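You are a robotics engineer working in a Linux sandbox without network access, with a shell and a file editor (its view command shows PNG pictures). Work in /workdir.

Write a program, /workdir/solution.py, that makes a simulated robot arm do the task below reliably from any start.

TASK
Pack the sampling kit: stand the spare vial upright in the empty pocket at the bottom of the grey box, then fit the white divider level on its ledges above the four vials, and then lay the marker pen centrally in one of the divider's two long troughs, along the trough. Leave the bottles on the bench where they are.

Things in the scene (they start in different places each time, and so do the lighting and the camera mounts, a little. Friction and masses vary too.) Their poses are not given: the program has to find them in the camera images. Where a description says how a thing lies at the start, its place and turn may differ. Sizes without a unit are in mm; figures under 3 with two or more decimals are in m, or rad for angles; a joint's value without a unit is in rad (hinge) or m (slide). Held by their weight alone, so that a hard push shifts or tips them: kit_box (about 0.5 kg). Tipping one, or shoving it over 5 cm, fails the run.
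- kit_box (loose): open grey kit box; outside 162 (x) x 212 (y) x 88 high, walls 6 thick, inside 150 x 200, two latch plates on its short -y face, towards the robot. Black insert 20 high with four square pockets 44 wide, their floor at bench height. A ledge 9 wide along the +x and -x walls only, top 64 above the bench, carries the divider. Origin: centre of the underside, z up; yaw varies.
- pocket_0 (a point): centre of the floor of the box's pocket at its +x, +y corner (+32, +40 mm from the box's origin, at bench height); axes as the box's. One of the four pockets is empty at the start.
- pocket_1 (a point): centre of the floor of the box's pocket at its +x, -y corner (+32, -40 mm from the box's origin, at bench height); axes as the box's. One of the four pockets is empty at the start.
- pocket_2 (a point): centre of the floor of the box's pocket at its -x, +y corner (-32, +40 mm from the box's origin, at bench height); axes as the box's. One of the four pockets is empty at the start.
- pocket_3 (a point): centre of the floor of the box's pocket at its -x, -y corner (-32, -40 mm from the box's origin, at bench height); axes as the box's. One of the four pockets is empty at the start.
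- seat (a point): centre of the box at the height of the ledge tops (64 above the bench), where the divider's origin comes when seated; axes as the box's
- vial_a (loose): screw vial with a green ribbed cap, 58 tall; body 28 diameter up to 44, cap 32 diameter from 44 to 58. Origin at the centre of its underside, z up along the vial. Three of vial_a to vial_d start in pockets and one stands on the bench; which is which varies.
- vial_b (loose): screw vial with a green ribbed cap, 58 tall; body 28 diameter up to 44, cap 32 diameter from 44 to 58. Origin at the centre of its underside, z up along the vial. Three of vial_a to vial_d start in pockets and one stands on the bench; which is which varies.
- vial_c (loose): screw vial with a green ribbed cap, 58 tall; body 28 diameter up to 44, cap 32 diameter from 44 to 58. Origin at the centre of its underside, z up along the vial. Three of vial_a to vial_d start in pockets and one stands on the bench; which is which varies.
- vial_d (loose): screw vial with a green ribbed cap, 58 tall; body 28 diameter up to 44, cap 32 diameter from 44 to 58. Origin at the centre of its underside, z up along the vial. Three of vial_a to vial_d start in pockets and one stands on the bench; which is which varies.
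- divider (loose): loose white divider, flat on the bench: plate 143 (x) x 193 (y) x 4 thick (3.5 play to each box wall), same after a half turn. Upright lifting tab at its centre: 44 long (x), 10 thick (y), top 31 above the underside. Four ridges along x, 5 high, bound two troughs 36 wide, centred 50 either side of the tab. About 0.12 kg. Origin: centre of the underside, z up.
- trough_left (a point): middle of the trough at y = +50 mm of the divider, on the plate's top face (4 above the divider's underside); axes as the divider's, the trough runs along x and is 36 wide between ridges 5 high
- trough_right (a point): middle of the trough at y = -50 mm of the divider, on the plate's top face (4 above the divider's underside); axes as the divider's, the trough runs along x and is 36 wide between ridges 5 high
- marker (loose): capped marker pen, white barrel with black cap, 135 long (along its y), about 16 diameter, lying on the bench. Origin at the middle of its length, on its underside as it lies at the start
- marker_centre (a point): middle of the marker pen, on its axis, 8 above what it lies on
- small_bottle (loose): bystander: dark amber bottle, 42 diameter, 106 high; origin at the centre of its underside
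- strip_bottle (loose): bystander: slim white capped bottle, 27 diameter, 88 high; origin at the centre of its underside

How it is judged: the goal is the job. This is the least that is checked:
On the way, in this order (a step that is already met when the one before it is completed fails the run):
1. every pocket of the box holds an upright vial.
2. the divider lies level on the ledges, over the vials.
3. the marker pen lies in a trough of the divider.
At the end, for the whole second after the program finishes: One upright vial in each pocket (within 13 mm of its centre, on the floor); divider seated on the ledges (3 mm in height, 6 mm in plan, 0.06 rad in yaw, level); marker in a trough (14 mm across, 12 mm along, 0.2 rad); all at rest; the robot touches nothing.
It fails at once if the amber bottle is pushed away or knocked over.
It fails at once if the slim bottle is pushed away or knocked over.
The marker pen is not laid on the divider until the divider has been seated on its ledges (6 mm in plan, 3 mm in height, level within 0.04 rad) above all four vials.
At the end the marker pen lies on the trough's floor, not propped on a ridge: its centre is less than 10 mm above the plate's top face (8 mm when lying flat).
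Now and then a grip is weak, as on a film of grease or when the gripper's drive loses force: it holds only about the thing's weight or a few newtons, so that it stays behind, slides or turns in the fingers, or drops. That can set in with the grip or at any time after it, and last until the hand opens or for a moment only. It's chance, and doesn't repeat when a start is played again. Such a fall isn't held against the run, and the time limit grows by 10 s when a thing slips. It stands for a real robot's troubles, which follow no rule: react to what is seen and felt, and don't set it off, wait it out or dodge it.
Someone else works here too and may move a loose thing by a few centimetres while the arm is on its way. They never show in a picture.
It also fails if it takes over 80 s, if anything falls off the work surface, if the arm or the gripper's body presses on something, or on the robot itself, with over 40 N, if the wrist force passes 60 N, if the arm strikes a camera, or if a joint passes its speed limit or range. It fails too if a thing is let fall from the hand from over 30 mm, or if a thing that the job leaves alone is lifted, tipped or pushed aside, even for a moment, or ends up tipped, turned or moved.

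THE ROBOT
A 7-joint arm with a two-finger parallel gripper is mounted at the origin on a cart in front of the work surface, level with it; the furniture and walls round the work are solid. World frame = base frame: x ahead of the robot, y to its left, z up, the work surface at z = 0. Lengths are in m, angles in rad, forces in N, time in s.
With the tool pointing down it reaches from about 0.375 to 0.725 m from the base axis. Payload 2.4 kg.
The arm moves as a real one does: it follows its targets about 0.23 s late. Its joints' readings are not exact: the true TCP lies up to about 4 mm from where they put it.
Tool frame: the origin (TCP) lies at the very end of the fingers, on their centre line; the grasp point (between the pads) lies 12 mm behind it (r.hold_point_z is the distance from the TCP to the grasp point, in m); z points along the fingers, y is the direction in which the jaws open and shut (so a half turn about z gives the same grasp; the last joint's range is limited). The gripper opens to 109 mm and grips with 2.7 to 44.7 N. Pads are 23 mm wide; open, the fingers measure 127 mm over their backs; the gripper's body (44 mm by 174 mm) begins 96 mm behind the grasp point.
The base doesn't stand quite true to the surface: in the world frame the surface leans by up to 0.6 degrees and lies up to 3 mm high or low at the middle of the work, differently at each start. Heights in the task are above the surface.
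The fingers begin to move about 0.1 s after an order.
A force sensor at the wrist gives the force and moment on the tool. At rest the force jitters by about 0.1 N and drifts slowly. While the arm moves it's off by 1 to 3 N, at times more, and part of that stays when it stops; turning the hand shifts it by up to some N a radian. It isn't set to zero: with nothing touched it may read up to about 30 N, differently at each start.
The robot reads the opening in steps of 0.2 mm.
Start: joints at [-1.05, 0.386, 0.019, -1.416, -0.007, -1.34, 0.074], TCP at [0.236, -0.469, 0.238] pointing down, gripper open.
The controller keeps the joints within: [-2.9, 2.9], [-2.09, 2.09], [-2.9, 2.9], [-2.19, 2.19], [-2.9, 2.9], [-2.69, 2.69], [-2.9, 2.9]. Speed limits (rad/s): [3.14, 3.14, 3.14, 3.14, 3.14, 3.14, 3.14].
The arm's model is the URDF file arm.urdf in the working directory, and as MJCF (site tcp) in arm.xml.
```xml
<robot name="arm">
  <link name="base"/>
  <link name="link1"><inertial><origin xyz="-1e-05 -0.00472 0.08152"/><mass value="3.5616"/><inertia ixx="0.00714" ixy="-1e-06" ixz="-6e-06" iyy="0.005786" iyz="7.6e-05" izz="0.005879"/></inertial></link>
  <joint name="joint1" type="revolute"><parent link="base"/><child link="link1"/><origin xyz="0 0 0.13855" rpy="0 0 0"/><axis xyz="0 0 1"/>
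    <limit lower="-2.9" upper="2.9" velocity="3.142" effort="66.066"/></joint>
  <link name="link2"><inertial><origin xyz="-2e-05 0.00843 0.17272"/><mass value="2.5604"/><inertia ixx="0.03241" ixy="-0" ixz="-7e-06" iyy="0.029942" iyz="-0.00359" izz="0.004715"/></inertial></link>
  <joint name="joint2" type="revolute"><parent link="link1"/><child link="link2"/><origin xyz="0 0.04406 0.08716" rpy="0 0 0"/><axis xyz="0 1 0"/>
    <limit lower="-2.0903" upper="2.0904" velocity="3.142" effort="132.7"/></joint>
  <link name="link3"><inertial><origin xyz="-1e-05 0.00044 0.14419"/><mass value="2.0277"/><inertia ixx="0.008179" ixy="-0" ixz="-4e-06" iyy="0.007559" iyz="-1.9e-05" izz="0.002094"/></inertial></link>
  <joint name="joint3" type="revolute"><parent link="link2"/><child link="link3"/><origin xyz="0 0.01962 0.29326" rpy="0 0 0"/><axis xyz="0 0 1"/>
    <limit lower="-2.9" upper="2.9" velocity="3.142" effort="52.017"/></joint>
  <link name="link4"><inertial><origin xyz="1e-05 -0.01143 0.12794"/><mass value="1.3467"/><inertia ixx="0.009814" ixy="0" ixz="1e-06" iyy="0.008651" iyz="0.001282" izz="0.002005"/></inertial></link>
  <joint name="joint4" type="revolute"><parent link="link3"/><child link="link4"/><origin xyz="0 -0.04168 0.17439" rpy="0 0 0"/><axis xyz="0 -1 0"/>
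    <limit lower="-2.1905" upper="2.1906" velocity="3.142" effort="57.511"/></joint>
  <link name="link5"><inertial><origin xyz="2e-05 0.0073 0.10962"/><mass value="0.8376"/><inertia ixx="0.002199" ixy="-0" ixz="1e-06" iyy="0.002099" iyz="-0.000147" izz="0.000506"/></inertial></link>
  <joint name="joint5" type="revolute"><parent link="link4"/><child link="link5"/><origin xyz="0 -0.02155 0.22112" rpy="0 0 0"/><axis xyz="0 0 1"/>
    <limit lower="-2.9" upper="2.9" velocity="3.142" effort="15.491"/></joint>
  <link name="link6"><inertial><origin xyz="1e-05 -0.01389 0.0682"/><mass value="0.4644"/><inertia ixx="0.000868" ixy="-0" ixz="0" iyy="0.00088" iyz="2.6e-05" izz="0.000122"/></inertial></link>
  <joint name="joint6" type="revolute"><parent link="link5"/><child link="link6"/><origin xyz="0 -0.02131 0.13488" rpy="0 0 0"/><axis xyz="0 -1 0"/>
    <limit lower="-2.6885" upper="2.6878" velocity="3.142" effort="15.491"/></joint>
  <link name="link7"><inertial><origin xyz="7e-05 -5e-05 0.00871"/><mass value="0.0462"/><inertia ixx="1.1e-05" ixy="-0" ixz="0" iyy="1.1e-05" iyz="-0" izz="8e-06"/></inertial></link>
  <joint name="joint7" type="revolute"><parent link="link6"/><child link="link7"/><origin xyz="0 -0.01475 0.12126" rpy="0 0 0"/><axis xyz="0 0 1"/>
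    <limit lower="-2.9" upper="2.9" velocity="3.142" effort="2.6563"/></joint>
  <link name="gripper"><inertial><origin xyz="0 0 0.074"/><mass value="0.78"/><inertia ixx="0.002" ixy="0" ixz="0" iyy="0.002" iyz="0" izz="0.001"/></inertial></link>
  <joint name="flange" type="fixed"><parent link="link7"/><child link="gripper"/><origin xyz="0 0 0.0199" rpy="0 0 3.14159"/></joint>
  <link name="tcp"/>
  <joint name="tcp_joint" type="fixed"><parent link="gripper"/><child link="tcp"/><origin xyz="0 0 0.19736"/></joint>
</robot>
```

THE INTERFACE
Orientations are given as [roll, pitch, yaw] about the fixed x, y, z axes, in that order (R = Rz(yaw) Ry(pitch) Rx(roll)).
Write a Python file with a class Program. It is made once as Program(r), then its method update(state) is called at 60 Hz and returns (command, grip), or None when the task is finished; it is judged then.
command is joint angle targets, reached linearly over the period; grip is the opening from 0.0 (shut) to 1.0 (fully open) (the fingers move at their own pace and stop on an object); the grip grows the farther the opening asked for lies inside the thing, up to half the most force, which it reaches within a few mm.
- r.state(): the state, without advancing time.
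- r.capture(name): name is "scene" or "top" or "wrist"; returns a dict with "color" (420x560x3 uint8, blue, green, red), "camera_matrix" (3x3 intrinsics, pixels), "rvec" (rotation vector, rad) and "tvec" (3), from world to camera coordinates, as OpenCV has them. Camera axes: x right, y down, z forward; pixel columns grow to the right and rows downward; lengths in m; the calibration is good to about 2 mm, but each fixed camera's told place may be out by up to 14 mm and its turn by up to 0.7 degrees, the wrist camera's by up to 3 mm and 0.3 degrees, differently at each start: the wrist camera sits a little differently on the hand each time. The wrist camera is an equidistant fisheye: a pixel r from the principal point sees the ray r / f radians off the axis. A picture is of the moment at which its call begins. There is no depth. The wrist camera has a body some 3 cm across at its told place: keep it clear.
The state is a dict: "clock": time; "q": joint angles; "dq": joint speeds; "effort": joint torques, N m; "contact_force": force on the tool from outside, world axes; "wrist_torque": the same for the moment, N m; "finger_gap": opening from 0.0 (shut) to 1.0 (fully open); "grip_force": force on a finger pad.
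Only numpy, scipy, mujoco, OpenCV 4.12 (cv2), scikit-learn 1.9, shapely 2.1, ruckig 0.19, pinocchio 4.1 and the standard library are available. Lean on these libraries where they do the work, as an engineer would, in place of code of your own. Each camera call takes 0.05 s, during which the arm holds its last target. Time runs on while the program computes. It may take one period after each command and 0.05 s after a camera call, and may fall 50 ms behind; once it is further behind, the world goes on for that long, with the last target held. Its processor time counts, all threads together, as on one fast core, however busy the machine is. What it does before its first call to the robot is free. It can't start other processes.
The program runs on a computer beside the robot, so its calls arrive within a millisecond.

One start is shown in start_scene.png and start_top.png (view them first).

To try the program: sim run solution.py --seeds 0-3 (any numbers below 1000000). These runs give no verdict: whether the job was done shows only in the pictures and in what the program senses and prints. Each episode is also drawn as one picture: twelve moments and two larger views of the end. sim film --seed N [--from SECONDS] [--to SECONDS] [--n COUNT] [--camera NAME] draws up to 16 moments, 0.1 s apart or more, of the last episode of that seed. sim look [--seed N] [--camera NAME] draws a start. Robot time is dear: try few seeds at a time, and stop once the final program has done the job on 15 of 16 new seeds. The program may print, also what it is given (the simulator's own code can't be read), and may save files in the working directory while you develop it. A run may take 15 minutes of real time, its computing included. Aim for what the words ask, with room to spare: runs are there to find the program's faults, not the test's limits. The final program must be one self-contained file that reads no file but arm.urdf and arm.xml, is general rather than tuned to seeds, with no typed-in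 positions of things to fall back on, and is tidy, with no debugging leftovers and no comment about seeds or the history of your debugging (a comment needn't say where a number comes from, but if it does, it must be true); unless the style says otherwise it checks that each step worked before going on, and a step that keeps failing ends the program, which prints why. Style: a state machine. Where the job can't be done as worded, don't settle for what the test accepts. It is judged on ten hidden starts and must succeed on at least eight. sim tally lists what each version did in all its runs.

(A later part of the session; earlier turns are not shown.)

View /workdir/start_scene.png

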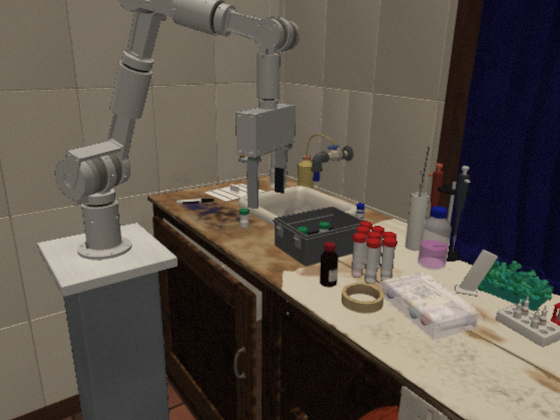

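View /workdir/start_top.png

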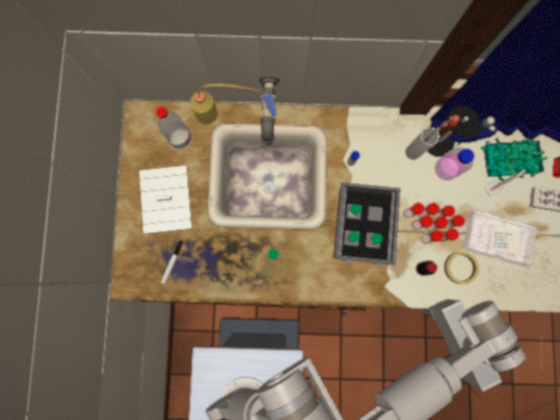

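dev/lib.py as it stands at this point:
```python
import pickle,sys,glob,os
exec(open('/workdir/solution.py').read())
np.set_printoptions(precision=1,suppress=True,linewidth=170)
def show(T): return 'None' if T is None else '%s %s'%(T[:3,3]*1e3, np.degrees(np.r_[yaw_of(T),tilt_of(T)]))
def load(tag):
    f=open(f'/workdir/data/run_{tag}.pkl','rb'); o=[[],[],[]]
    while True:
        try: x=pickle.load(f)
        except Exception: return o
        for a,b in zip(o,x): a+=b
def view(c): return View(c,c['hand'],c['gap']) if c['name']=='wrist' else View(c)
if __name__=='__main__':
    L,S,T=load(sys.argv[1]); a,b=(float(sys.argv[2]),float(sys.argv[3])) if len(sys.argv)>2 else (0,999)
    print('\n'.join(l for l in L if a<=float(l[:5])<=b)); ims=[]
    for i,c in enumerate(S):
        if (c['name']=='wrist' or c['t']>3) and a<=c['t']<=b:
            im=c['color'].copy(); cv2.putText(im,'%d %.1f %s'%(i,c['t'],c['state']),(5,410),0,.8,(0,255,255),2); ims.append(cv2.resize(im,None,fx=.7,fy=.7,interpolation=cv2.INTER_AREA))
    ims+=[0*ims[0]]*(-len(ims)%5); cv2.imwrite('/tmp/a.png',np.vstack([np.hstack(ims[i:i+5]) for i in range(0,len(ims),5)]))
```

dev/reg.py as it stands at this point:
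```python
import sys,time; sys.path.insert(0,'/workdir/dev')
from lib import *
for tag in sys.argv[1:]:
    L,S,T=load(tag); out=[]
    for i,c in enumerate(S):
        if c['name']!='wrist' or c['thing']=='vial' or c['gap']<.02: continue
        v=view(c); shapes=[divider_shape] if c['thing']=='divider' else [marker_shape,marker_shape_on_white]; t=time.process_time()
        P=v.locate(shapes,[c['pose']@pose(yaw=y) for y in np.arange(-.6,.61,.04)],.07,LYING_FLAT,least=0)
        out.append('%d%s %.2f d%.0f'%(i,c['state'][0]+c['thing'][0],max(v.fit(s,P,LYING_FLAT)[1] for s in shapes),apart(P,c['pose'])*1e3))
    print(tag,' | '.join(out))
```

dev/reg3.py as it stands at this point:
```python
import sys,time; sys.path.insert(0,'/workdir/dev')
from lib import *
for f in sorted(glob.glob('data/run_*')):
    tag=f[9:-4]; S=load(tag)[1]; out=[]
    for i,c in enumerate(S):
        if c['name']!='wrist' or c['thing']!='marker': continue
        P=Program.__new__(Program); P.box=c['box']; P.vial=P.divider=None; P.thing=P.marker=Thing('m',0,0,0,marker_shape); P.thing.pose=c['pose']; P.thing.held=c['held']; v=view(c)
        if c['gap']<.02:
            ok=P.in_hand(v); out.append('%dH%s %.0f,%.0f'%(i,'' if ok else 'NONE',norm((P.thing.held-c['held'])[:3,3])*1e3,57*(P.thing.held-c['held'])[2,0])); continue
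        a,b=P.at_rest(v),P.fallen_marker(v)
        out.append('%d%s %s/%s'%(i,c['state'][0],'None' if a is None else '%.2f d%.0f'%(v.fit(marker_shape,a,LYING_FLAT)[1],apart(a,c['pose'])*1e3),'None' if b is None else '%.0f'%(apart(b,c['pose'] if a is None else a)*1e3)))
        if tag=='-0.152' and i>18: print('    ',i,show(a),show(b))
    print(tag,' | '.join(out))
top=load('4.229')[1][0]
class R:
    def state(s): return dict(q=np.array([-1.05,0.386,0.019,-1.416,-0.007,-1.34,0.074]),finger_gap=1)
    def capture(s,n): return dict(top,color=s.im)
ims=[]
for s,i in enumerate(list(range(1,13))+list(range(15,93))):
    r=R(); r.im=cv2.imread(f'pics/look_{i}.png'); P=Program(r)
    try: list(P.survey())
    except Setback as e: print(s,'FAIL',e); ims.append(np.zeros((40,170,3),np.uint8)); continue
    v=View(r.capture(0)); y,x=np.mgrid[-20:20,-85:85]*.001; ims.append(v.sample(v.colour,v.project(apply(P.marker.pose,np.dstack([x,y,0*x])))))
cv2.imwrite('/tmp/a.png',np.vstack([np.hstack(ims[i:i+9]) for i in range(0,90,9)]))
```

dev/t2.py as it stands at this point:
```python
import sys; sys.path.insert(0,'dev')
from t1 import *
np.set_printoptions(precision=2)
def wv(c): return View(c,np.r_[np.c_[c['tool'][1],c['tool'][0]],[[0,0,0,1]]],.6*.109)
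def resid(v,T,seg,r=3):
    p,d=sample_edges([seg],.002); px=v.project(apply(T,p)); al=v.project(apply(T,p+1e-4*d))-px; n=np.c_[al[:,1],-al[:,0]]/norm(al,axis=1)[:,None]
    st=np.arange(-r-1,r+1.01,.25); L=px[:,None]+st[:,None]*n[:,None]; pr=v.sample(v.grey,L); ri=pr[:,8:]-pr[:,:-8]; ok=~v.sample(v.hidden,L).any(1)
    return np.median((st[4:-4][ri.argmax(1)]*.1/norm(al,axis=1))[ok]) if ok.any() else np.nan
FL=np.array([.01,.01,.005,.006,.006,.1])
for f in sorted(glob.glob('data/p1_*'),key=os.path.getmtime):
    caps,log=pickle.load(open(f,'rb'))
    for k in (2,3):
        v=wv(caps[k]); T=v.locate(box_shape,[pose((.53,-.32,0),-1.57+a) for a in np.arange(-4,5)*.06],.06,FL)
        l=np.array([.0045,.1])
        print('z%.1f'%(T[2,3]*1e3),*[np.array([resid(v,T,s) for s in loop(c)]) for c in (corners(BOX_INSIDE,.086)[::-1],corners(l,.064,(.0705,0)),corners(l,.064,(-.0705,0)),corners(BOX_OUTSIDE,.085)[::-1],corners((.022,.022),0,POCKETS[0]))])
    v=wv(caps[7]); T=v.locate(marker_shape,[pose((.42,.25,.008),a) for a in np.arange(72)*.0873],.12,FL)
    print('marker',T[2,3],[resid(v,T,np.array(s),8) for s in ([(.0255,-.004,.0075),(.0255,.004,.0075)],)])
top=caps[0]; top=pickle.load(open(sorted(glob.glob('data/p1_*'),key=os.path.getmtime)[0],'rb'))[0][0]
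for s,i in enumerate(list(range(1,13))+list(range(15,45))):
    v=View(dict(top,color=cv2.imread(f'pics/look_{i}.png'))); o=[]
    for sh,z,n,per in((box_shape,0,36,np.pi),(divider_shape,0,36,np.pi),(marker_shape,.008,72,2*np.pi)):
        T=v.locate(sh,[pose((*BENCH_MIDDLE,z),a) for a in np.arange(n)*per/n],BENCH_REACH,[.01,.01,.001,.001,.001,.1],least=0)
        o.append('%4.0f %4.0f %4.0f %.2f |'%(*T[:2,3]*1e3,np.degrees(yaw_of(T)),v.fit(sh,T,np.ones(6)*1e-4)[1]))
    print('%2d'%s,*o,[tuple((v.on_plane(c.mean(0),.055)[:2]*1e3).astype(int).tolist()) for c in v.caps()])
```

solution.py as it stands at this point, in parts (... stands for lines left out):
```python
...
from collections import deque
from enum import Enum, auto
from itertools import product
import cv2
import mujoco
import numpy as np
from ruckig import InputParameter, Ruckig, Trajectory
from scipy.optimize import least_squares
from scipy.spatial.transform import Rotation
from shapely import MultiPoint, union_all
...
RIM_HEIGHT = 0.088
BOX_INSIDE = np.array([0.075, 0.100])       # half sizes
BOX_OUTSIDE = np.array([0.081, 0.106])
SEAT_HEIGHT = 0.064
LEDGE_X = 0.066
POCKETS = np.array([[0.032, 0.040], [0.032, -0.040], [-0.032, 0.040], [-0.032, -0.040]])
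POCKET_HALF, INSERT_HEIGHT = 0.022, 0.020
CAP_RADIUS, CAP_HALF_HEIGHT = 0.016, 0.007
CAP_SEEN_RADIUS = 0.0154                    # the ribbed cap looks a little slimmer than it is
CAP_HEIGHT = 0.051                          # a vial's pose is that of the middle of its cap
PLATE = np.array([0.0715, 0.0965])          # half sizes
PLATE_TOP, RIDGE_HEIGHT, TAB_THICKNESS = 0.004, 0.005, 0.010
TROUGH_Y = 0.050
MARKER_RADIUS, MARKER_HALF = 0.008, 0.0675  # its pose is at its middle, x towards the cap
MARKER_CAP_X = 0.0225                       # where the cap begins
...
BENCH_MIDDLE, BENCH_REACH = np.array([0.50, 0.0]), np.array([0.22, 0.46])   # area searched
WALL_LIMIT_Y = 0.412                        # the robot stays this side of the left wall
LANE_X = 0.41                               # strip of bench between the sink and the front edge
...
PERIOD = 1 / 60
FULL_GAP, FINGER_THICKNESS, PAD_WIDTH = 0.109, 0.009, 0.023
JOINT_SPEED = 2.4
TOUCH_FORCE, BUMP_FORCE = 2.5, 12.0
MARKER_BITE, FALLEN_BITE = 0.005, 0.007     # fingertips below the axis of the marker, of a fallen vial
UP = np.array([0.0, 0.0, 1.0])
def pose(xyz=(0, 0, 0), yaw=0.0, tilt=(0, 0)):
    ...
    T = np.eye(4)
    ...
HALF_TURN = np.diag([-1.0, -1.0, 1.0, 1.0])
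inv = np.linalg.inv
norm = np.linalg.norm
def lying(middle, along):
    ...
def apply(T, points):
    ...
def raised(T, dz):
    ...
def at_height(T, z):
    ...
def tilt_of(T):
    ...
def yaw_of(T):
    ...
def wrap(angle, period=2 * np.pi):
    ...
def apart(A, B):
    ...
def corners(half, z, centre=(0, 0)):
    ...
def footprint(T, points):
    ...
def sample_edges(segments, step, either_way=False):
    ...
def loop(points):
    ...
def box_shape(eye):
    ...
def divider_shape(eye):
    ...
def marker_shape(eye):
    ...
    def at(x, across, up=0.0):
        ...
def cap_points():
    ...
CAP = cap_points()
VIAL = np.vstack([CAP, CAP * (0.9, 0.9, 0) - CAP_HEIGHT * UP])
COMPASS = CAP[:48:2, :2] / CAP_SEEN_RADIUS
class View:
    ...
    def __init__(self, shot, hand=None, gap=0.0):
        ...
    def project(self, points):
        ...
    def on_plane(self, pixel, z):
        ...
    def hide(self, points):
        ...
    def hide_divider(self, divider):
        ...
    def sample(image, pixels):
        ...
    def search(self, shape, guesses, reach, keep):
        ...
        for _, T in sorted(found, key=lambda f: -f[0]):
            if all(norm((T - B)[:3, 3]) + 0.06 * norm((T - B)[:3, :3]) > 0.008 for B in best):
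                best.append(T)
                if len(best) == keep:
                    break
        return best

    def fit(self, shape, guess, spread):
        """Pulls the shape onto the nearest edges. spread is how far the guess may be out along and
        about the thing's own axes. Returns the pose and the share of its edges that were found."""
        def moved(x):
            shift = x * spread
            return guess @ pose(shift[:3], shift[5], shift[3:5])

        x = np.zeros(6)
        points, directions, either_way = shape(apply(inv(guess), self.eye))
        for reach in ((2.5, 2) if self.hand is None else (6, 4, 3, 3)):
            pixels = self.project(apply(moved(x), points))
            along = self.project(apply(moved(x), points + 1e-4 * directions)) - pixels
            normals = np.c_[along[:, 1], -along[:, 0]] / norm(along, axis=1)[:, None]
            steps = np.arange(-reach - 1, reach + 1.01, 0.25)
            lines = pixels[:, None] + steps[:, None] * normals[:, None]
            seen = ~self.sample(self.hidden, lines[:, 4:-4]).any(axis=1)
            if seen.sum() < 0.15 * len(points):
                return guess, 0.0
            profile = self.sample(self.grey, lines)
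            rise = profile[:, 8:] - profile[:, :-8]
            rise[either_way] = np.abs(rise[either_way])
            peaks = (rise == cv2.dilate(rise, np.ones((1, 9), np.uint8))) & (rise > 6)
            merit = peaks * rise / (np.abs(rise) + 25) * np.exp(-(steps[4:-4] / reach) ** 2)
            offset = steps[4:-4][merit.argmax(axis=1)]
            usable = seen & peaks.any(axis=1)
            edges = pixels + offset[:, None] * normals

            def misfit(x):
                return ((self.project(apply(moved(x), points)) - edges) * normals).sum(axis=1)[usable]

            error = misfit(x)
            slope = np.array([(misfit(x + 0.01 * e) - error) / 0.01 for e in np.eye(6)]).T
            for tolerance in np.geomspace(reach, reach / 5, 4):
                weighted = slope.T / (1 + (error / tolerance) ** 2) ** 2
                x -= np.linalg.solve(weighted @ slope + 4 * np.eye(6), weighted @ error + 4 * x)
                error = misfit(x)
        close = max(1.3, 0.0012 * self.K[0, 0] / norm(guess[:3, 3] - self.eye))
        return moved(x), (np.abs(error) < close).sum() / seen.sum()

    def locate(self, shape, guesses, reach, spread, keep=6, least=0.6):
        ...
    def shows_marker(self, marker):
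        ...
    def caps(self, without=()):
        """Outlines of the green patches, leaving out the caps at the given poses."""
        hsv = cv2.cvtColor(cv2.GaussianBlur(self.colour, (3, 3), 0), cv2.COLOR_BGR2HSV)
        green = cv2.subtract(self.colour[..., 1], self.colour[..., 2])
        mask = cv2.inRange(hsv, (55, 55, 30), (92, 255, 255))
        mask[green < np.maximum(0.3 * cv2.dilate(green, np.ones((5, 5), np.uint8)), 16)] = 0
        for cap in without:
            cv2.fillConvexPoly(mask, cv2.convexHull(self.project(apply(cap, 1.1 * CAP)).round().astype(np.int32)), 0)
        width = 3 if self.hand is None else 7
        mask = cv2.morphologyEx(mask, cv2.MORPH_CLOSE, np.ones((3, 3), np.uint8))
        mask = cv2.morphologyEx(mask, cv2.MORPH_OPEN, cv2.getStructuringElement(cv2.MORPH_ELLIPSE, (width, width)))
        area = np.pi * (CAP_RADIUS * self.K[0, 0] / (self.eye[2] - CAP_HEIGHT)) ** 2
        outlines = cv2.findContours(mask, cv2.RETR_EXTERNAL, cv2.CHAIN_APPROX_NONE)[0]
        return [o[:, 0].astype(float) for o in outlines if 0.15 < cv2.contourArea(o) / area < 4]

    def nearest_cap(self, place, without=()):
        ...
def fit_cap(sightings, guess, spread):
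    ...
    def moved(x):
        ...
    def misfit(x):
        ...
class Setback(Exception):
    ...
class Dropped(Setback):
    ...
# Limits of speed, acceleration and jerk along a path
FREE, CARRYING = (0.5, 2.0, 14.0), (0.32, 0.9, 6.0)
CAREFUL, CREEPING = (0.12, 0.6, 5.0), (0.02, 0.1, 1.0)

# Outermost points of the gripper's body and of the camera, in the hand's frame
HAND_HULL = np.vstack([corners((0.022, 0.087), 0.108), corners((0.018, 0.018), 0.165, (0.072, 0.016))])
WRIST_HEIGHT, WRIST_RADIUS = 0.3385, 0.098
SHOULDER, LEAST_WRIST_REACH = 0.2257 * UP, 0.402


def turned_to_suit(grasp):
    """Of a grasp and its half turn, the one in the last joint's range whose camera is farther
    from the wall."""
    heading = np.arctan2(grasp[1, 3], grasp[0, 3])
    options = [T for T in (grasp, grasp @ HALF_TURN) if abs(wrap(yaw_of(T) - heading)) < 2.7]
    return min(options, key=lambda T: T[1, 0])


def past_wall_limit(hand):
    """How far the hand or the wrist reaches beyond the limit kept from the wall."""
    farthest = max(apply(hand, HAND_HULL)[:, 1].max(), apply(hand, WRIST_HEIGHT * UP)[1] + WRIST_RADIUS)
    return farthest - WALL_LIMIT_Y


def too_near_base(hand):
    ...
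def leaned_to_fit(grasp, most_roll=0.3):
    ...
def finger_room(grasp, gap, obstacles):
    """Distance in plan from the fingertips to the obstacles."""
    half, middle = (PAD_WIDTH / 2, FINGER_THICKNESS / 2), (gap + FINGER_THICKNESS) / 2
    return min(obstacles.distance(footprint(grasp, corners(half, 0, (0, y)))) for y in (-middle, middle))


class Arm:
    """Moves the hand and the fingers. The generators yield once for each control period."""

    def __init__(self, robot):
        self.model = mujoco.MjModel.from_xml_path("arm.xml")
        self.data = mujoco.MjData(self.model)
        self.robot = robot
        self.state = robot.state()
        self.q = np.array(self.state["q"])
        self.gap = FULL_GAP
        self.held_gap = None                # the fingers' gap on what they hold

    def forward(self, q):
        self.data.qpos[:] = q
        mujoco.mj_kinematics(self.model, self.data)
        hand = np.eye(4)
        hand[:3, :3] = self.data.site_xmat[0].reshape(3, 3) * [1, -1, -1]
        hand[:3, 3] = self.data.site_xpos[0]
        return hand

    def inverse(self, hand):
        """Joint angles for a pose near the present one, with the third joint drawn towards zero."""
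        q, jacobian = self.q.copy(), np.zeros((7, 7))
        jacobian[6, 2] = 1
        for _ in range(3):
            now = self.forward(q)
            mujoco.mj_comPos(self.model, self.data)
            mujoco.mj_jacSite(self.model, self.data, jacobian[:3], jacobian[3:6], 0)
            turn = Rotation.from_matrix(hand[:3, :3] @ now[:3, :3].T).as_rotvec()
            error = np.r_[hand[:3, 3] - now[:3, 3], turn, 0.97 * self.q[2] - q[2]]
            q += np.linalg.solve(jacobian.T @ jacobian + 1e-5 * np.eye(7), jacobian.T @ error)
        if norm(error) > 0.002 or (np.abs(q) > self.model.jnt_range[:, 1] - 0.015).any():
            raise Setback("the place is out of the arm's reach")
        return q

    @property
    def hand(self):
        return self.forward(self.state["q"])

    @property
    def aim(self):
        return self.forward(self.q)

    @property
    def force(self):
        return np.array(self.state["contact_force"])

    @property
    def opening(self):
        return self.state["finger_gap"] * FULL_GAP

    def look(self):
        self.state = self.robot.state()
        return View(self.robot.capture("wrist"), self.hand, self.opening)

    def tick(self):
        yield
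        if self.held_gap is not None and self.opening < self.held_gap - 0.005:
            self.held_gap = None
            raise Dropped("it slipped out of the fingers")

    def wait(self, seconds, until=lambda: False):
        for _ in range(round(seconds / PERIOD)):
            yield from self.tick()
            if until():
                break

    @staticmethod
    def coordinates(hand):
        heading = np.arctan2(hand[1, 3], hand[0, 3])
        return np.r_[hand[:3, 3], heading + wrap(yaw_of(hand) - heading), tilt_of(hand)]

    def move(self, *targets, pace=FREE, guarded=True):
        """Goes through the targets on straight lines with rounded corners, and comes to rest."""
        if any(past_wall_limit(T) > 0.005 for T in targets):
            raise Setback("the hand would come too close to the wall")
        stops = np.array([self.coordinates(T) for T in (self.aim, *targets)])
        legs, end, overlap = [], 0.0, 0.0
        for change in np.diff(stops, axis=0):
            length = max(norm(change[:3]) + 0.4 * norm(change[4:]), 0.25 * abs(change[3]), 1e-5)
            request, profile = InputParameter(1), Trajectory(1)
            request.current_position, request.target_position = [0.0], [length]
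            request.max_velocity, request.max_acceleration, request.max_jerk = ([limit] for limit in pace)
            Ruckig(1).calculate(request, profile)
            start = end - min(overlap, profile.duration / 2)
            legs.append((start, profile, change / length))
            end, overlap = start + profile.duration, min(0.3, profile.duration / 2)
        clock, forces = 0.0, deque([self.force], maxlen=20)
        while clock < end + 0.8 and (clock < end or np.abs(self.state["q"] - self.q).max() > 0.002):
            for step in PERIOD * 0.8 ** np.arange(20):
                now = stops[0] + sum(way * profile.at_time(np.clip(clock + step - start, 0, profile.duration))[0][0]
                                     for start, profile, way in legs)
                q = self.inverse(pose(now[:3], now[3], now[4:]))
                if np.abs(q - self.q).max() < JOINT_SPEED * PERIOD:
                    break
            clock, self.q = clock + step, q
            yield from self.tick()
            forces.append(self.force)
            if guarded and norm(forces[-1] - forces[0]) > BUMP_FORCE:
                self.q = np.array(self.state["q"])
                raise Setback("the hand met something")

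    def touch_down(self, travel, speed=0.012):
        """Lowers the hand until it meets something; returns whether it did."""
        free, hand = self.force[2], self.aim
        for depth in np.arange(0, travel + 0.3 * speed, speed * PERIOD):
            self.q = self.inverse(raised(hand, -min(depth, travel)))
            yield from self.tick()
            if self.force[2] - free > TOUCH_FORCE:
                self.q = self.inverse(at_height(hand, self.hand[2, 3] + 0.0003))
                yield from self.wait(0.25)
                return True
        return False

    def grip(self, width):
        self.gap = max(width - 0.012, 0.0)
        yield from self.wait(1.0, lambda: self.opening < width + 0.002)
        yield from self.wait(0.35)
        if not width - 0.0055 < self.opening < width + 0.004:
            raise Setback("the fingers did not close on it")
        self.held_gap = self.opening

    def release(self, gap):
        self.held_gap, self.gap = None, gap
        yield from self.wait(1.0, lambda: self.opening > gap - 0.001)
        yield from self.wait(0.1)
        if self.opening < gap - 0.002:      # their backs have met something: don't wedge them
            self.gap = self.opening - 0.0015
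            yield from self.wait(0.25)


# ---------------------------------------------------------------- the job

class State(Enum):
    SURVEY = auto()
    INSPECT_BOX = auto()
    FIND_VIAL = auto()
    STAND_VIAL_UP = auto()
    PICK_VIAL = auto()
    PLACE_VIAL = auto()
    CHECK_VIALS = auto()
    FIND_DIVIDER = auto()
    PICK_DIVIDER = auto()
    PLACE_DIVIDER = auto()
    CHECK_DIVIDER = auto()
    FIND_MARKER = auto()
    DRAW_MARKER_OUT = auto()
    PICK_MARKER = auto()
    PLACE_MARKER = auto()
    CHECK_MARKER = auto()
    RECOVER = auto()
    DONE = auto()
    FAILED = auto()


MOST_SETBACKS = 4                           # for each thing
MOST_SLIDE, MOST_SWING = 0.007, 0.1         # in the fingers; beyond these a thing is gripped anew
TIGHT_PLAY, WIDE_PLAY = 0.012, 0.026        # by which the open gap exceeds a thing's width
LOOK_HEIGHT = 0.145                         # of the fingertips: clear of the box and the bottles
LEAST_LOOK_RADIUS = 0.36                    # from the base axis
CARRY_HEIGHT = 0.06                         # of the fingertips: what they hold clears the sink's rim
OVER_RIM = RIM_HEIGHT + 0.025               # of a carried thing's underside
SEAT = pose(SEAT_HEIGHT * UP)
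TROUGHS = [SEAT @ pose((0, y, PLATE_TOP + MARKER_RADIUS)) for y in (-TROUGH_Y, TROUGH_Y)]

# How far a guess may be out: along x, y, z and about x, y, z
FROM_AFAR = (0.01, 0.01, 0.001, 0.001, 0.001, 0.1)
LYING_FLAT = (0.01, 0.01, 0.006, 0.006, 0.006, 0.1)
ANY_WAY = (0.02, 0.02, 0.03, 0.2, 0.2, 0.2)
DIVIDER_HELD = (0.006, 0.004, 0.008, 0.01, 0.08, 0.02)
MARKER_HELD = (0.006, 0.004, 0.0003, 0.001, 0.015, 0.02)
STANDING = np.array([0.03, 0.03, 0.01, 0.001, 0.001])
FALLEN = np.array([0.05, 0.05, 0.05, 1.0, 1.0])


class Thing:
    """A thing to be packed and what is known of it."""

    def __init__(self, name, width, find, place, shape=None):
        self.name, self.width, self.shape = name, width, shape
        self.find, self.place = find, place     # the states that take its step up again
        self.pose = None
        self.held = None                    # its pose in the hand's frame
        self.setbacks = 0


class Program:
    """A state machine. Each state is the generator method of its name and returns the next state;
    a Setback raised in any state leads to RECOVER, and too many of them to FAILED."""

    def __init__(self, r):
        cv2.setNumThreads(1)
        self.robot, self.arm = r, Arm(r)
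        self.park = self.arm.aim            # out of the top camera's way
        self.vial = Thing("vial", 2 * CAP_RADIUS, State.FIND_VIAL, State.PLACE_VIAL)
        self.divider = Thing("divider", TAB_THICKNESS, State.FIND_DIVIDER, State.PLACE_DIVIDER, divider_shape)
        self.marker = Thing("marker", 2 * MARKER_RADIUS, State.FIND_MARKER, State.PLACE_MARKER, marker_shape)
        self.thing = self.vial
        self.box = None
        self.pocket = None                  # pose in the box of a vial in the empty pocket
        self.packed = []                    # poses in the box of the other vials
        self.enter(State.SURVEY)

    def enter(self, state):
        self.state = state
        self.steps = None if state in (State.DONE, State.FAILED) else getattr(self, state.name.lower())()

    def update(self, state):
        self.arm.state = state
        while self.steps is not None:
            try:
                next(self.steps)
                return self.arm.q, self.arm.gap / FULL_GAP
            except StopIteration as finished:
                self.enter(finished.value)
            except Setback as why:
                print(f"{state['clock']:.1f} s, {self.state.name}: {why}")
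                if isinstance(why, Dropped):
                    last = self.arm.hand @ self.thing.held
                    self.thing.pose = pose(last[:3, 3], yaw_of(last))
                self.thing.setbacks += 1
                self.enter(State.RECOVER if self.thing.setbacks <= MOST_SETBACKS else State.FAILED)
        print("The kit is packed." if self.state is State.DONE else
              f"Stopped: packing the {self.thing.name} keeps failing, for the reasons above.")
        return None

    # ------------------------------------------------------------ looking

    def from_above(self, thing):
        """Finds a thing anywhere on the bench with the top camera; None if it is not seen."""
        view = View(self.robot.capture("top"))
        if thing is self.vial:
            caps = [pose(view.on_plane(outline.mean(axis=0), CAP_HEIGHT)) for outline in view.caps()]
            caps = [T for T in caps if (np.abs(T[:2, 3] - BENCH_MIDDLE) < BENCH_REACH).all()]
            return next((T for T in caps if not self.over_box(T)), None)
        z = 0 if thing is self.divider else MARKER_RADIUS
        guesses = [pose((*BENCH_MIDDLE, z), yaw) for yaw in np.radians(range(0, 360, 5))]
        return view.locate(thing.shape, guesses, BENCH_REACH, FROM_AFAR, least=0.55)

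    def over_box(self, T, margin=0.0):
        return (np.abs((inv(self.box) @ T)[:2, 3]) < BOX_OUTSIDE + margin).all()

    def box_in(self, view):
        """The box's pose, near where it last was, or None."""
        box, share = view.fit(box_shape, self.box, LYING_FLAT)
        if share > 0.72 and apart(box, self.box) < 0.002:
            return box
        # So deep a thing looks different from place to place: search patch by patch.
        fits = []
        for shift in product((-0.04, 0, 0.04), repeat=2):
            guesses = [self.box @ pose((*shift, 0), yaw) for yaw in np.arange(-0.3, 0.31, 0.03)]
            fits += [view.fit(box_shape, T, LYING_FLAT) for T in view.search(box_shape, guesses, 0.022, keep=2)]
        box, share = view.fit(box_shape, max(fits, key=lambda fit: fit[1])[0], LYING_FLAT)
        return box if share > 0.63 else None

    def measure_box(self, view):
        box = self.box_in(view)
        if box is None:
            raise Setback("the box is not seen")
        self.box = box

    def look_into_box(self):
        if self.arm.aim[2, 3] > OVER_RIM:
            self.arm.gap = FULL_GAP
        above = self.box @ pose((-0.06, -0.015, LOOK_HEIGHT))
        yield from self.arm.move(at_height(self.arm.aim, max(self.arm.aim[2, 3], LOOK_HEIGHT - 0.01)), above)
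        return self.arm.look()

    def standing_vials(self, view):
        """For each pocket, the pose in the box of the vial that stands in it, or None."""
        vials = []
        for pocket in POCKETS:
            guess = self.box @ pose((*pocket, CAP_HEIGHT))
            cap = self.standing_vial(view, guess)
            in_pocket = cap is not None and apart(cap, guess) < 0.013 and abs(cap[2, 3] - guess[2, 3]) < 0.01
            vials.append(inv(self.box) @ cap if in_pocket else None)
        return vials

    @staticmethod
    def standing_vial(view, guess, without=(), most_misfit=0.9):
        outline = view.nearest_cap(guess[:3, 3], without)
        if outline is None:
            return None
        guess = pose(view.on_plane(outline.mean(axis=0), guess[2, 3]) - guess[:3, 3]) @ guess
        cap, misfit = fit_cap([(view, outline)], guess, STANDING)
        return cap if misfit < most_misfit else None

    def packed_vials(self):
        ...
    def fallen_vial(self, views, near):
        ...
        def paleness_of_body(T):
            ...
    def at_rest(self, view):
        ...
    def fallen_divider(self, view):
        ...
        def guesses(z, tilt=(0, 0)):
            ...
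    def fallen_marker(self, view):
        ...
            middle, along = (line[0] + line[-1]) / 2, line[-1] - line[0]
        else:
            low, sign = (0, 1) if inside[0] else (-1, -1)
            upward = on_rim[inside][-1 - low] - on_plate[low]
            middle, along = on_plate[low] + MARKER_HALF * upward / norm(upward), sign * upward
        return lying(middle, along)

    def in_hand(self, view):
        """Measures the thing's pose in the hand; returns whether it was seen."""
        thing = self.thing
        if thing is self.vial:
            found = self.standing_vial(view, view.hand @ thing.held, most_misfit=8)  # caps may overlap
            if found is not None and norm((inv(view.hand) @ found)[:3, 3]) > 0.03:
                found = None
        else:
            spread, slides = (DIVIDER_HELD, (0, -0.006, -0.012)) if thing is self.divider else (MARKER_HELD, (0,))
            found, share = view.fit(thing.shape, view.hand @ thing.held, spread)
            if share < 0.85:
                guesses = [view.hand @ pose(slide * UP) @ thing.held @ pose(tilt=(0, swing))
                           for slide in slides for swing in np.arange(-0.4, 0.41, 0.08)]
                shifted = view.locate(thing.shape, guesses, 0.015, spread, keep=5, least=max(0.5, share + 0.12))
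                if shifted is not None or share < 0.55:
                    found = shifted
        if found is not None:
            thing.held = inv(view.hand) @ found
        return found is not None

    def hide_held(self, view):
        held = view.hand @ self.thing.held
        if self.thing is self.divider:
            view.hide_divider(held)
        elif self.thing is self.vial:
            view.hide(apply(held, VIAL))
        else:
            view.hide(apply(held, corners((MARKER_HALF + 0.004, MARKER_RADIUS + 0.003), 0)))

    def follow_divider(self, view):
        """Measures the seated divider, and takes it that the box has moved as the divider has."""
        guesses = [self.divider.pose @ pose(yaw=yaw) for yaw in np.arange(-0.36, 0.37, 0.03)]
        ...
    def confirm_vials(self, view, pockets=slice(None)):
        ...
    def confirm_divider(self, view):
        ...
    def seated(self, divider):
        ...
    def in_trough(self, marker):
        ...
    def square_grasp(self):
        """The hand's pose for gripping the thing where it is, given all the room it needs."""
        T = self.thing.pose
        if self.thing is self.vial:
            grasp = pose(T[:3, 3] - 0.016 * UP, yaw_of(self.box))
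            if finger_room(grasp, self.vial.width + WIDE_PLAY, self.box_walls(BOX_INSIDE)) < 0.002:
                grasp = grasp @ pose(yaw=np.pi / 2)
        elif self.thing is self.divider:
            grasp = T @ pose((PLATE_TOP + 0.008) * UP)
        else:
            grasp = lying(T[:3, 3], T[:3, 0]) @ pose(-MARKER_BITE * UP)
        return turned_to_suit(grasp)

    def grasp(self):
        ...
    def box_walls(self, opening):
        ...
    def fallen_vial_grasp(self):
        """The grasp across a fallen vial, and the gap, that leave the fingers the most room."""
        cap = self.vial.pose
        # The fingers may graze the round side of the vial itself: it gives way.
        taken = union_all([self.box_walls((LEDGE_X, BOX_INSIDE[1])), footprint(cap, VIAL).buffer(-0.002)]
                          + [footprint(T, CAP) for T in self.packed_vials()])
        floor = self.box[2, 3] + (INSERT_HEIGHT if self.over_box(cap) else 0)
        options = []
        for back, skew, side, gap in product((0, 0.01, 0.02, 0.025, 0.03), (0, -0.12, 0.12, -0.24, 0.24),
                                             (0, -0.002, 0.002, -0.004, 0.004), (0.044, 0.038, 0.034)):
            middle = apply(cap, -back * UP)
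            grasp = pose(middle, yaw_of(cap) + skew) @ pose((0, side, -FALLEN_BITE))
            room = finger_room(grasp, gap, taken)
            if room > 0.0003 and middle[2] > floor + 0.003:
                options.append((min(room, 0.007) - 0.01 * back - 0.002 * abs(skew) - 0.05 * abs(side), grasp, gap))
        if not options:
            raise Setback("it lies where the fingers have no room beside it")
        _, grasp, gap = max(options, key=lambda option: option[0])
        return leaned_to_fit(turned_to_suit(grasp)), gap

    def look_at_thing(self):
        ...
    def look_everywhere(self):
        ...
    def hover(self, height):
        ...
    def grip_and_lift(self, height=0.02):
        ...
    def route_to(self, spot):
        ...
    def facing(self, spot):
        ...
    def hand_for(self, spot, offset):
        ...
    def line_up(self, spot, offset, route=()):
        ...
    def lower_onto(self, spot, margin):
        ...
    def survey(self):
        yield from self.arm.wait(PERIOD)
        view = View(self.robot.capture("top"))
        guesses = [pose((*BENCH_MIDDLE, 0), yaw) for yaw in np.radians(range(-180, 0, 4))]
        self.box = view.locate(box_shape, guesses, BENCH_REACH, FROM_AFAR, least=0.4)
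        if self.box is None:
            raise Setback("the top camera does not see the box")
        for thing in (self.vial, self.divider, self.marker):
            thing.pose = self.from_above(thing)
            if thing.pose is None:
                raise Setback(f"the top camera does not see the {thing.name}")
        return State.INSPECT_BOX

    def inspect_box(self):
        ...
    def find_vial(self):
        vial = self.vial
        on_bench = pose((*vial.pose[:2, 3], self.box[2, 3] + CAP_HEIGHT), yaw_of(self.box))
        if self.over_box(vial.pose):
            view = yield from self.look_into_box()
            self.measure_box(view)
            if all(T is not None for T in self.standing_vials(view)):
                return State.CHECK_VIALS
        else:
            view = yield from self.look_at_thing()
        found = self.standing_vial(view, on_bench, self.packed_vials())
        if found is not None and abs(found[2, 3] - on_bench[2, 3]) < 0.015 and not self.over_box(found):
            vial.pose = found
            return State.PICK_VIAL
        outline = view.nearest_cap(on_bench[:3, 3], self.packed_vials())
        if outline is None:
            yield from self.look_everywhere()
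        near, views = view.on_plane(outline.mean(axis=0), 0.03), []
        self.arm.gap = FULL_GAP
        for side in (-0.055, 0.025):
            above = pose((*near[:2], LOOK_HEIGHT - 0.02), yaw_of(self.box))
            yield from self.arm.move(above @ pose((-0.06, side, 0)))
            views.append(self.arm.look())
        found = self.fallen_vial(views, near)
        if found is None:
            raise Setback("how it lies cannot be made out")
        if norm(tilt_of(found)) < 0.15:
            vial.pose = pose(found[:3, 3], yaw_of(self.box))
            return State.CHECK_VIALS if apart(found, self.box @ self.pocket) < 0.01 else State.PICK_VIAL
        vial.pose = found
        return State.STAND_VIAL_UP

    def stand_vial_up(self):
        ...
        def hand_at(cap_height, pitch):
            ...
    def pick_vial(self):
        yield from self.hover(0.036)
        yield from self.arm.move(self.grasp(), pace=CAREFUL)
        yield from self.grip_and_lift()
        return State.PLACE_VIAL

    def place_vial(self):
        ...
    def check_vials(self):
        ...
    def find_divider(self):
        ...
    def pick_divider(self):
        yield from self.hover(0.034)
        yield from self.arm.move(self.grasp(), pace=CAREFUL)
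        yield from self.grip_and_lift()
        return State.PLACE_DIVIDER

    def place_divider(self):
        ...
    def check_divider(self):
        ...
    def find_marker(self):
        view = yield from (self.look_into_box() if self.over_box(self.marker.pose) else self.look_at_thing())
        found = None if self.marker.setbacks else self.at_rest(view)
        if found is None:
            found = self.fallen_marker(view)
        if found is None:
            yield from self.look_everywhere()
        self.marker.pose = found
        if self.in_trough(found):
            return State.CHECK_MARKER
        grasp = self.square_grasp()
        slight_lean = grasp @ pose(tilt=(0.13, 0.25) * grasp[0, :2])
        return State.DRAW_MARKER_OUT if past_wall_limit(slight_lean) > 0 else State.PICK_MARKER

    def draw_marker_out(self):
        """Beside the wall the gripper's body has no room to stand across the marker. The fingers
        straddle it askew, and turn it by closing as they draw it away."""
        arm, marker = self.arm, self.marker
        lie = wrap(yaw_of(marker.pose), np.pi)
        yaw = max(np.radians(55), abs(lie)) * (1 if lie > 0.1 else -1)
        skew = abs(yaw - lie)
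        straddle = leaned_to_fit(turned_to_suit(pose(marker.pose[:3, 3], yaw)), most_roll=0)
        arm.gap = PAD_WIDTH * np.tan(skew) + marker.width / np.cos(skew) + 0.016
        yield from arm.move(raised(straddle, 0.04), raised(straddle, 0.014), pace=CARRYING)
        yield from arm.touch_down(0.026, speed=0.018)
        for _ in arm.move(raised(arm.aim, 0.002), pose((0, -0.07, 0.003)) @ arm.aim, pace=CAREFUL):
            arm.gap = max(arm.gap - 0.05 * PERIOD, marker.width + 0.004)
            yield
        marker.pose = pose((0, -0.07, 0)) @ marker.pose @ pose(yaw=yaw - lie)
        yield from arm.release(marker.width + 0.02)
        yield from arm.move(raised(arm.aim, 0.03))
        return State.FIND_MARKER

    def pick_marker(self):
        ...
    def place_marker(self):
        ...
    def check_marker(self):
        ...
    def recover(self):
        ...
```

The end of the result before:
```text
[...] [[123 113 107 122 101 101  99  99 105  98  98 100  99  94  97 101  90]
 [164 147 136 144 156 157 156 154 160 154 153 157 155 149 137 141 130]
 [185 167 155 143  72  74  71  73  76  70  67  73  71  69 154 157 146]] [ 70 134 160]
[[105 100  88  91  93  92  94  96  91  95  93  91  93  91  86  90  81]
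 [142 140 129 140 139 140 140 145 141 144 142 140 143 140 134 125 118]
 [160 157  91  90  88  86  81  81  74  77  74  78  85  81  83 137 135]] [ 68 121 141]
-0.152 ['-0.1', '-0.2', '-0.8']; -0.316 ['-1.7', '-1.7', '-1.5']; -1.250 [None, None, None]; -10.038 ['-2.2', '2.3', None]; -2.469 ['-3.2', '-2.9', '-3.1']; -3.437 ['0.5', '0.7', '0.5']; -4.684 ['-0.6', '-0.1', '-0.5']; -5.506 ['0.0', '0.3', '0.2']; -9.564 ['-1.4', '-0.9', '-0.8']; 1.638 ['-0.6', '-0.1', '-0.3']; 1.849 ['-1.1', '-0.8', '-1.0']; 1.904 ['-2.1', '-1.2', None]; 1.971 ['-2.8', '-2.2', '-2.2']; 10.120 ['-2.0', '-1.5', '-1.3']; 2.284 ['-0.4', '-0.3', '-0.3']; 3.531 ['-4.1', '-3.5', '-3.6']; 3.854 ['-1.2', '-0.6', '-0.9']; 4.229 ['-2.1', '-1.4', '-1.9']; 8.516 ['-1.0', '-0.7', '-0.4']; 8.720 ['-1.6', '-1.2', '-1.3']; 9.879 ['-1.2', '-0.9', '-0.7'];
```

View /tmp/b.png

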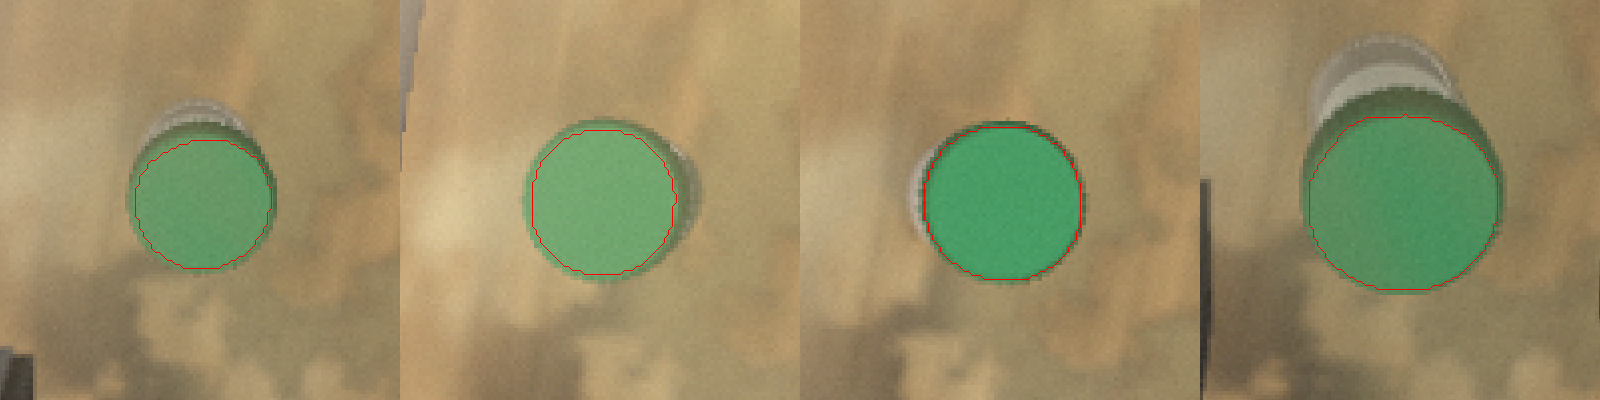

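```bash
cd /workdir; python3 - <<'E'
exec(open('dev/ed.py').read())
a=s.index('        hsv = cv2.cvtColor'); b=s.index('        for cap in without')
rep(s[a:b],'''        hsv = cv2.cvtColor(cv2.GaussianBlur(self.colour, (3, 3), 0), cv2.COLOR_BGR2HSV)
        mask = cv2.inRange(hsv, (36, 30, 25), (92, 255, 255))
        # Glare and smudges wash the green out, so the outline is set against the greenest nearby.
        green = cv2.subtract(self.colour[..., 1], self.colour[..., 2])
        beside, nearby = (cv2.dilate(cv2.medianBlur(green, 3), np.ones((n, n), np.uint8)) for n in (5, 23))
        mask[(nearby < 26) | (green < np.maximum(0.3 * beside - 4, 0.15 * nearby))] = 0
''')
rep('''    def fit(self, shape, guess, spread):''','''    def rank(self, shape, guesses, keep):
        """Of many poses that differ but little, those whose edges show the most contrast."""
        points, directions, either_way = shape(apply(inv(guesses[len(guesses) // 2]), self.eye))
        pixels, ahead = (self.project(p @ guesses[:, :3, :3].transpose(0, 2, 1) + guesses[:, None, :3, 3])
                         for p in (points, points + 1e-4 * directions))
        left = 2.5 * (ahead - pixels)[..., ::-1] * (1, -1) / norm(ahead - pixels, axis=2, keepdims=True)
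        rise = self.sample(self.grey, pixels + left) - self.sample(self.grey, pixels - left)
        rise = np.where(either_way, np.abs(rise), rise) * (self.sample(self.hidden, pixels) == 0)
        return guesses[np.argsort(-(rise / (np.abs(rise) + 25)).sum(axis=1))[:keep]]

    def fit(self, shape, guess, spread):''')
a=s.index('    def in_hand('); b=s.index('    def hide_held')
rep(s[a:b],'''    def in_hand(self, view):
        """Measures the thing's pose in the hand; returns whether it was seen."""
        thing = self.thing
        if thing is self.vial:
            found = self.standing_vial(view, view.hand @ thing.held, most_misfit=8)  # caps may overlap
            if found is None or norm((inv(view.hand) @ found)[:3, 3]) > 0.03:
                return False
        else:
            # Between the pads a thing can slide and swing, but cannot move across the jaws.
            x, _, z = thing.held[:3, 3]
            held = lying((x, self.jaws_y, z), thing.held[:3, 0] * (1, 0, 1))
            spread = DIVIDER_HELD if thing is self.divider else MARKER_HELD
            found, share = view.fit(thing.shape, view.hand @ held, spread)
            if share < 0.9:
                drops = np.arange(-0.021, 0.007, 0.003) if thing is self.divider else (0,)
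                slides = [view.hand @ pose((dx, 0, dz)) for dx in np.arange(-0.015, 0.016, 0.0025) for dz in drops]
                swings = [held @ pose(tilt=(0, angle)) for angle in np.arange(-0.4, 0.41, 0.05)]
                for guess in view.rank(thing.shape, np.array([A @ B for A in slides for B in swings]), keep=4):
                    other, other_share = view.fit(thing.shape, guess, spread)
                    if other_share > share + 0.1:
                        found, share = other, other_share
            if share < 0.55:
                return False
        thing.held = inv(view.hand) @ found
        return True

''')
rep("DIVIDER_HELD = (0.006, 0.004, 0.008","DIVIDER_HELD = (0.006, 0.0003, 0.008"); rep("MARKER_HELD = (0.006, 0.004,","MARKER_HELD = (0.006, 0.0003,")
rep("        self.enter(State.SURVEY)\n","        self.jaws_y = 0.0                   # where the wrist camera sees the middle of the jaws\n        self.enter(State.SURVEY)\n")
rep('''        yield from self.grip_and_lift()
        return State.PLACE_VIAL''','''        yield from self.grip_and_lift()
        self.jaws_y = self.vial.held[1, 3]
        return State.PLACE_VIAL''')
rep("MOST_SLIDE, MOST_SWING = 0.007","MOST_SLIDE, MOST_SWING = 0.008")
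rep("most_misfit=0.9","most_misfit=1.3")
a=s.index('def turned_to_suit'); b=s.index('def past_wall_limit')
rep(s[a:b],'''def wrist_turn(hand):
    """The hand's yaw from pointing away from the base, which the last joint has to supply."""
    return wrap(yaw_of(hand) - np.arctan2(hand[1, 3], hand[0, 3]))


def turned_to_suit(grasp, hand):
    """The grasp or its half turn. A hand already above it keeps its turn if the last joint allows;
    otherwise it turns as far clockwise as that joint allows, as it will be turned at the box."""
    options = [grasp, grasp @ HALF_TURN]
    same = max(options, key=lambda T: T[:3, 0] @ hand[:3, 0])
    if apart(grasp, hand) < 0.06 and abs(wrist_turn(same)) < MOST_WRIST_TURN:
        return same
    return min((T for T in options if wrist_turn(T) > 0.12 - MOST_WRIST_TURN), key=wrist_turn)


''')
rep("SHOULDER, LEAST","MOST_WRIST_TURN = 2.74\nSHOULDER, LEAST")
rep('''        heading = np.arctan2(hand[1, 3], hand[0, 3])
        return np.r_[hand[:3, 3], heading + wrap(yaw_of(hand) - heading), tilt_of(hand)]''','''        return np.r_[hand[:3, 3], np.arctan2(hand[1, 3], hand[0, 3]) + wrist_turn(hand), tilt_of(hand)]''')
rep("return turned_to_suit(grasp)","return turned_to_suit(grasp, self.arm.aim)"); rep("turned_to_suit(grasp)), gap","turned_to_suit(grasp, self.arm.aim)), gap"); rep("turned_to_suit(pose(marker.pose[:3, 3], yaw))","turned_to_suit(pose(marker.pose[:3, 3], yaw), arm.aim)")
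E
cat > dev/reg4.py <<'E'
import sys,time; sys.path.insert(0,'/workdir/dev')
from lib import *
rng=np.random.default_rng(1); yy,xx=np.mgrid[:420,:560]; data={f[9:-4]:load(f[9:-4])[1] for f in sorted(glob.glob('data/run_*'))}
for amp in (0,.35,.5):
  R={}
  def rec(k,e,lim,tag,i):
    R.setdefault(k,[]).append(e)
    if not e<lim: print('   ',amp,k,tag,i,'%.1f'%e)
  for tag,S in data.items():
    jy=next((c['held'][1,3] for c in S if c['state']=='PLACE_VIAL'),0)
    for i,(c,n) in enumerate(zip(S,S[1:]+S[-1:])):
        if c['name']!='wrist': continue
        cx,cy=rng.uniform(180,400),rng.uniform(100,280); a=(amp*np.exp(-((xx-cx)**2+(yy-cy)**2)/2/90**2))[...,None]
        v=view(dict(c,color=(c['color']*(1-a)+a*cv2.blur(c['color'],(121,121))).astype(np.uint8))); v0=view(c)
        P=Program.__new__(Program); P.box=c['box']; P.packed=c['packed']; P.jaws_y=jy
        P.vial,P.divider,P.marker=Thing('vial',0,0,0),Thing('divider',0,0,0,divider_shape),Thing('marker',0,0,0,marker_shape); P.thing=getattr(P,c['thing']); P.thing.pose=c['pose']; P.thing.held=c['held']
        st=c['state']; holding=c['gap']<(.032 if c['thing']=='vial' else .02)
        if holding:
            P.in_hand(v0); ref=P.thing.held if amp else n['held']; P.thing.held=c['held']; ok=P.in_hand(v)
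            rec('held '+c['thing'],norm((P.thing.held-ref)[:3,3]*(1,1,.4))*1e3 if ok else np.nan,2,tag,i)
            if tag=='-10.038' and not amp and c['thing']=='divider': print('305',i,show(P.thing.held))
            if c['thing']=='divider':
                ref=P.thing.held; P.thing.held=pose((rng.uniform(-.008,.008),0,rng.uniform(0,.015)))@ref@pose(tilt=(0,rng.uniform(-.2,.2))); ok=P.in_hand(v); rec('slid divider',norm((P.thing.held-ref)[:3,3])*1e3 if ok else np.nan,2,tag,i)
        elif st in('INSPECT_BOX','CHECK_VIALS'):
            P.box=P.box_in(v); rec('box',apart(P.box,n['box'])*1e3,1.5,tag,i); rec('pockets',abs(sum(x is None for x in P.standing_vials(v))-(st=='INSPECT_BOX')),.5,tag,i)
        elif st[:4]=='PICK' or st in('CHECK_MARKER',):
            f=P.at_rest(v); g=P.at_rest(v0); rec(st,np.nan if f is None or g is None else apart(f,g)*1e3,3,tag,i)
            if st=='PICK_VIAL' and f is not None: rec('vial z',abs(f[2,3]-.051-c['box'][2,3])*1e3,8,tag,i)
  print(amp,{k:'n%d med %.1f max %.1f'%(len(r),np.nanmedian(r),np.nanmax(r)) for k,r in R.items()})
top=load('4.229')[1][0]
print([len([c for c in v.caps() if (np.abs(v.on_plane(c.mean(0),.05)[:2]-BENCH_MIDDLE)<BENCH_REACH).all()]) for i in list(range(1,13))+list(range(15,93)) for v in [View(dict(top,color=cv2.imread(f'pics/look_{i}.png')))]])
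E
python3 -m pyflakes solution.py; OMP_NUM_THREADS=1 python3 dev/reg4.py
```

```text
    0 held divider -10.038 13 5.3
305 13 [ -0.2  -2.2 -12. ] [-179.9    0.    -0. ]
    0 held divider -10.038 16 5.9
305 16 [ 0.2 -2.2 -9.4] [-179.9   -0.     0.2]
    0 held divider -10.038 19 6.2
305 19 [ 0.1 -2.2 -7.4] [-179.9    0.     0. ]
    0 held divider -10.038 20 7.8
305 20 [-0.2 -2.  -9.5] [-179.9    0.4    0.4]
    0 held divider -10.038 21 19.3
305 21 [ 0.  -2.1 -9.7] [-179.9    0.4    0.3]
    0 held divider -10.038 22 nan
305 22 [  0.  -18.1 -36.5] [-179.9    0.    -0.6]
    0 slid divider -10.038 22 nan
305 26 [ -0.   -2.2 -11.9] [ 0.2  0.1 -0.4]
    0 slid divider -10.038 26 3.3
305 27 [  0.2  -2.1 -11.7] [ 0.   0.3 -0.5]
305 28 [ -0.   -2.1 -11.7] [ 0.1  0.2 -0.5]
305 29 [  0.3  -2.1 -11.9] [ 0.1  0.2 -0.2]
    0 held marker -10.038 33 2.2
0 {'box': 'n41 med 0.0 max 0.1', 'pockets': 'n41 med 0.0 max 0.0', 'PICK_VIAL': 'n23 med 0.0 max 0.0', 'vial z': 'n23 med 2.7 max 5.6', 'held vial': 'n72 med 0.3 max 0.9', 'PICK_DIVIDER': 'n27 med 0.0 max 0.0', 'held divider': 'n64 med 0.3 max 19.3', 'slid divider': 'n64 med 0.1 max 3.3', 'PICK_MARKER': 'n23 med 0.0 max 0.0', 'held marker': 'n48 med 0.3 max 2.2', 'CHECK_MARKER': 'n20 med 0.0 max 0.0'}
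    0.35 held vial -10.038 8 nan
    0.35 held vial -10.038 9 nan
    0.35 held divider -10.038 22 nan
    0.35 slid divider -10.038 22 nan
    0.35 slid divider -10.038 28 2.7
    0.35 held vial 1.971 9 nan
    0.35 held vial 10.120 8 nan
0.35 {'box': 'n41 med 0.0 max 0.1', 'pockets': 'n41 med 0.0 max 0.0', 'PICK_VIAL': 'n23 med 0.1 max 0.9', 'vial z': 'n23 med 2.7 max 5.9', 'held vial': 'n72 med 0.1 max 1.5', 'PICK_DIVIDER': 'n27 med 0.0 max 1.7', 'held divider': 'n64 med 0.0 max 0.1', 'slid divider': 'n64 med 0.1 max 2.7', 'PICK_MARKER': 'n23 med 0.0 max 0.3', 'held marker': 'n48 med 0.0 max 0.3', 'CHECK_MARKER': 'n20 med 0.1 max 0.6'}
    0.5 pockets -1.250 4 1.0
    0.5 pockets -10.038 4 1.0
    0.5 held vial -10.038 8 nan
    0.5 slid divider -10.038 20 2.2
    0.5 held divider -10.038 22 nan
    0.5 slid divider -10.038 22 30.5
    0.5 slid divider -10.038 26 2.8
    0.5 held vial -4.684 8 2.3
    0.5 held vial -4.684 9 nan
    0.5 held vial -5.506 8 nan
    0.5 held vial -9.564 17 nan
    0.5 held vial 1.638 8 nan
    0.5 held vial 1.638 9 nan
    0.5 held vial 1.971 8 nan
    0.5 held vial 10.120 8 nan
    0.5 pockets 10.120 10 1.0
    0.5 held vial 3.531 8 2.0
    0.5 held vial 3.854 19 nan
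    0.5 held vial 8.516 9 5.7
    0.5 held vial 8.720 8 nan
    0.5 held vial 9.879 8 nan
0.5 {'box': 'n41 med 0.0 max 0.1', 'pockets': 'n41 med 0.0 max 1.0', 'PICK_VIAL': 'n23 med 0.1 max 0.9', 'vial z': 'n23 med 2.7 max 6.7', 'held vial': 'n72 med 0.2 max 5.7', 'PICK_DIVIDER': 'n27 med 0.0 max 1.7', 'held divider': 'n64 med 0.0 max 0.1', 'slid divider': 'n64 med 0.1 max 30.5', 'PICK_MARKER': 'n23 med 0.0 max 0.0', 'held marker': 'n48 med 0.0 max 0.3', 'CHECK_MARKER': 'n20 med 0.1 max 2.2'}
[4, 4, 4, 4, 4, 4, 4, 4, 4, 4, 4, 4, 4, 4, 4, 4, 4, 4, 4, 4, 4, 4, 4, 4, 4, 4, 4, 4, 4, 4, 4, 4, 4, 4, 4, 4, 4, 4, 4, 4, 4, 4, 4, 4, 4, 4, 4, 4, 4, 4, 4, 4, 4, 4, 4, 4, 4, 4, 4, 4, 4, 4, 4, 4, 4, 4, 4, 4, 4, 4, 4, 4, 4, 4, 4, 4, 4, 4, 4, 4, 4, 4, 4, 4, 4, 4, 4, 4, 4, 4]
```

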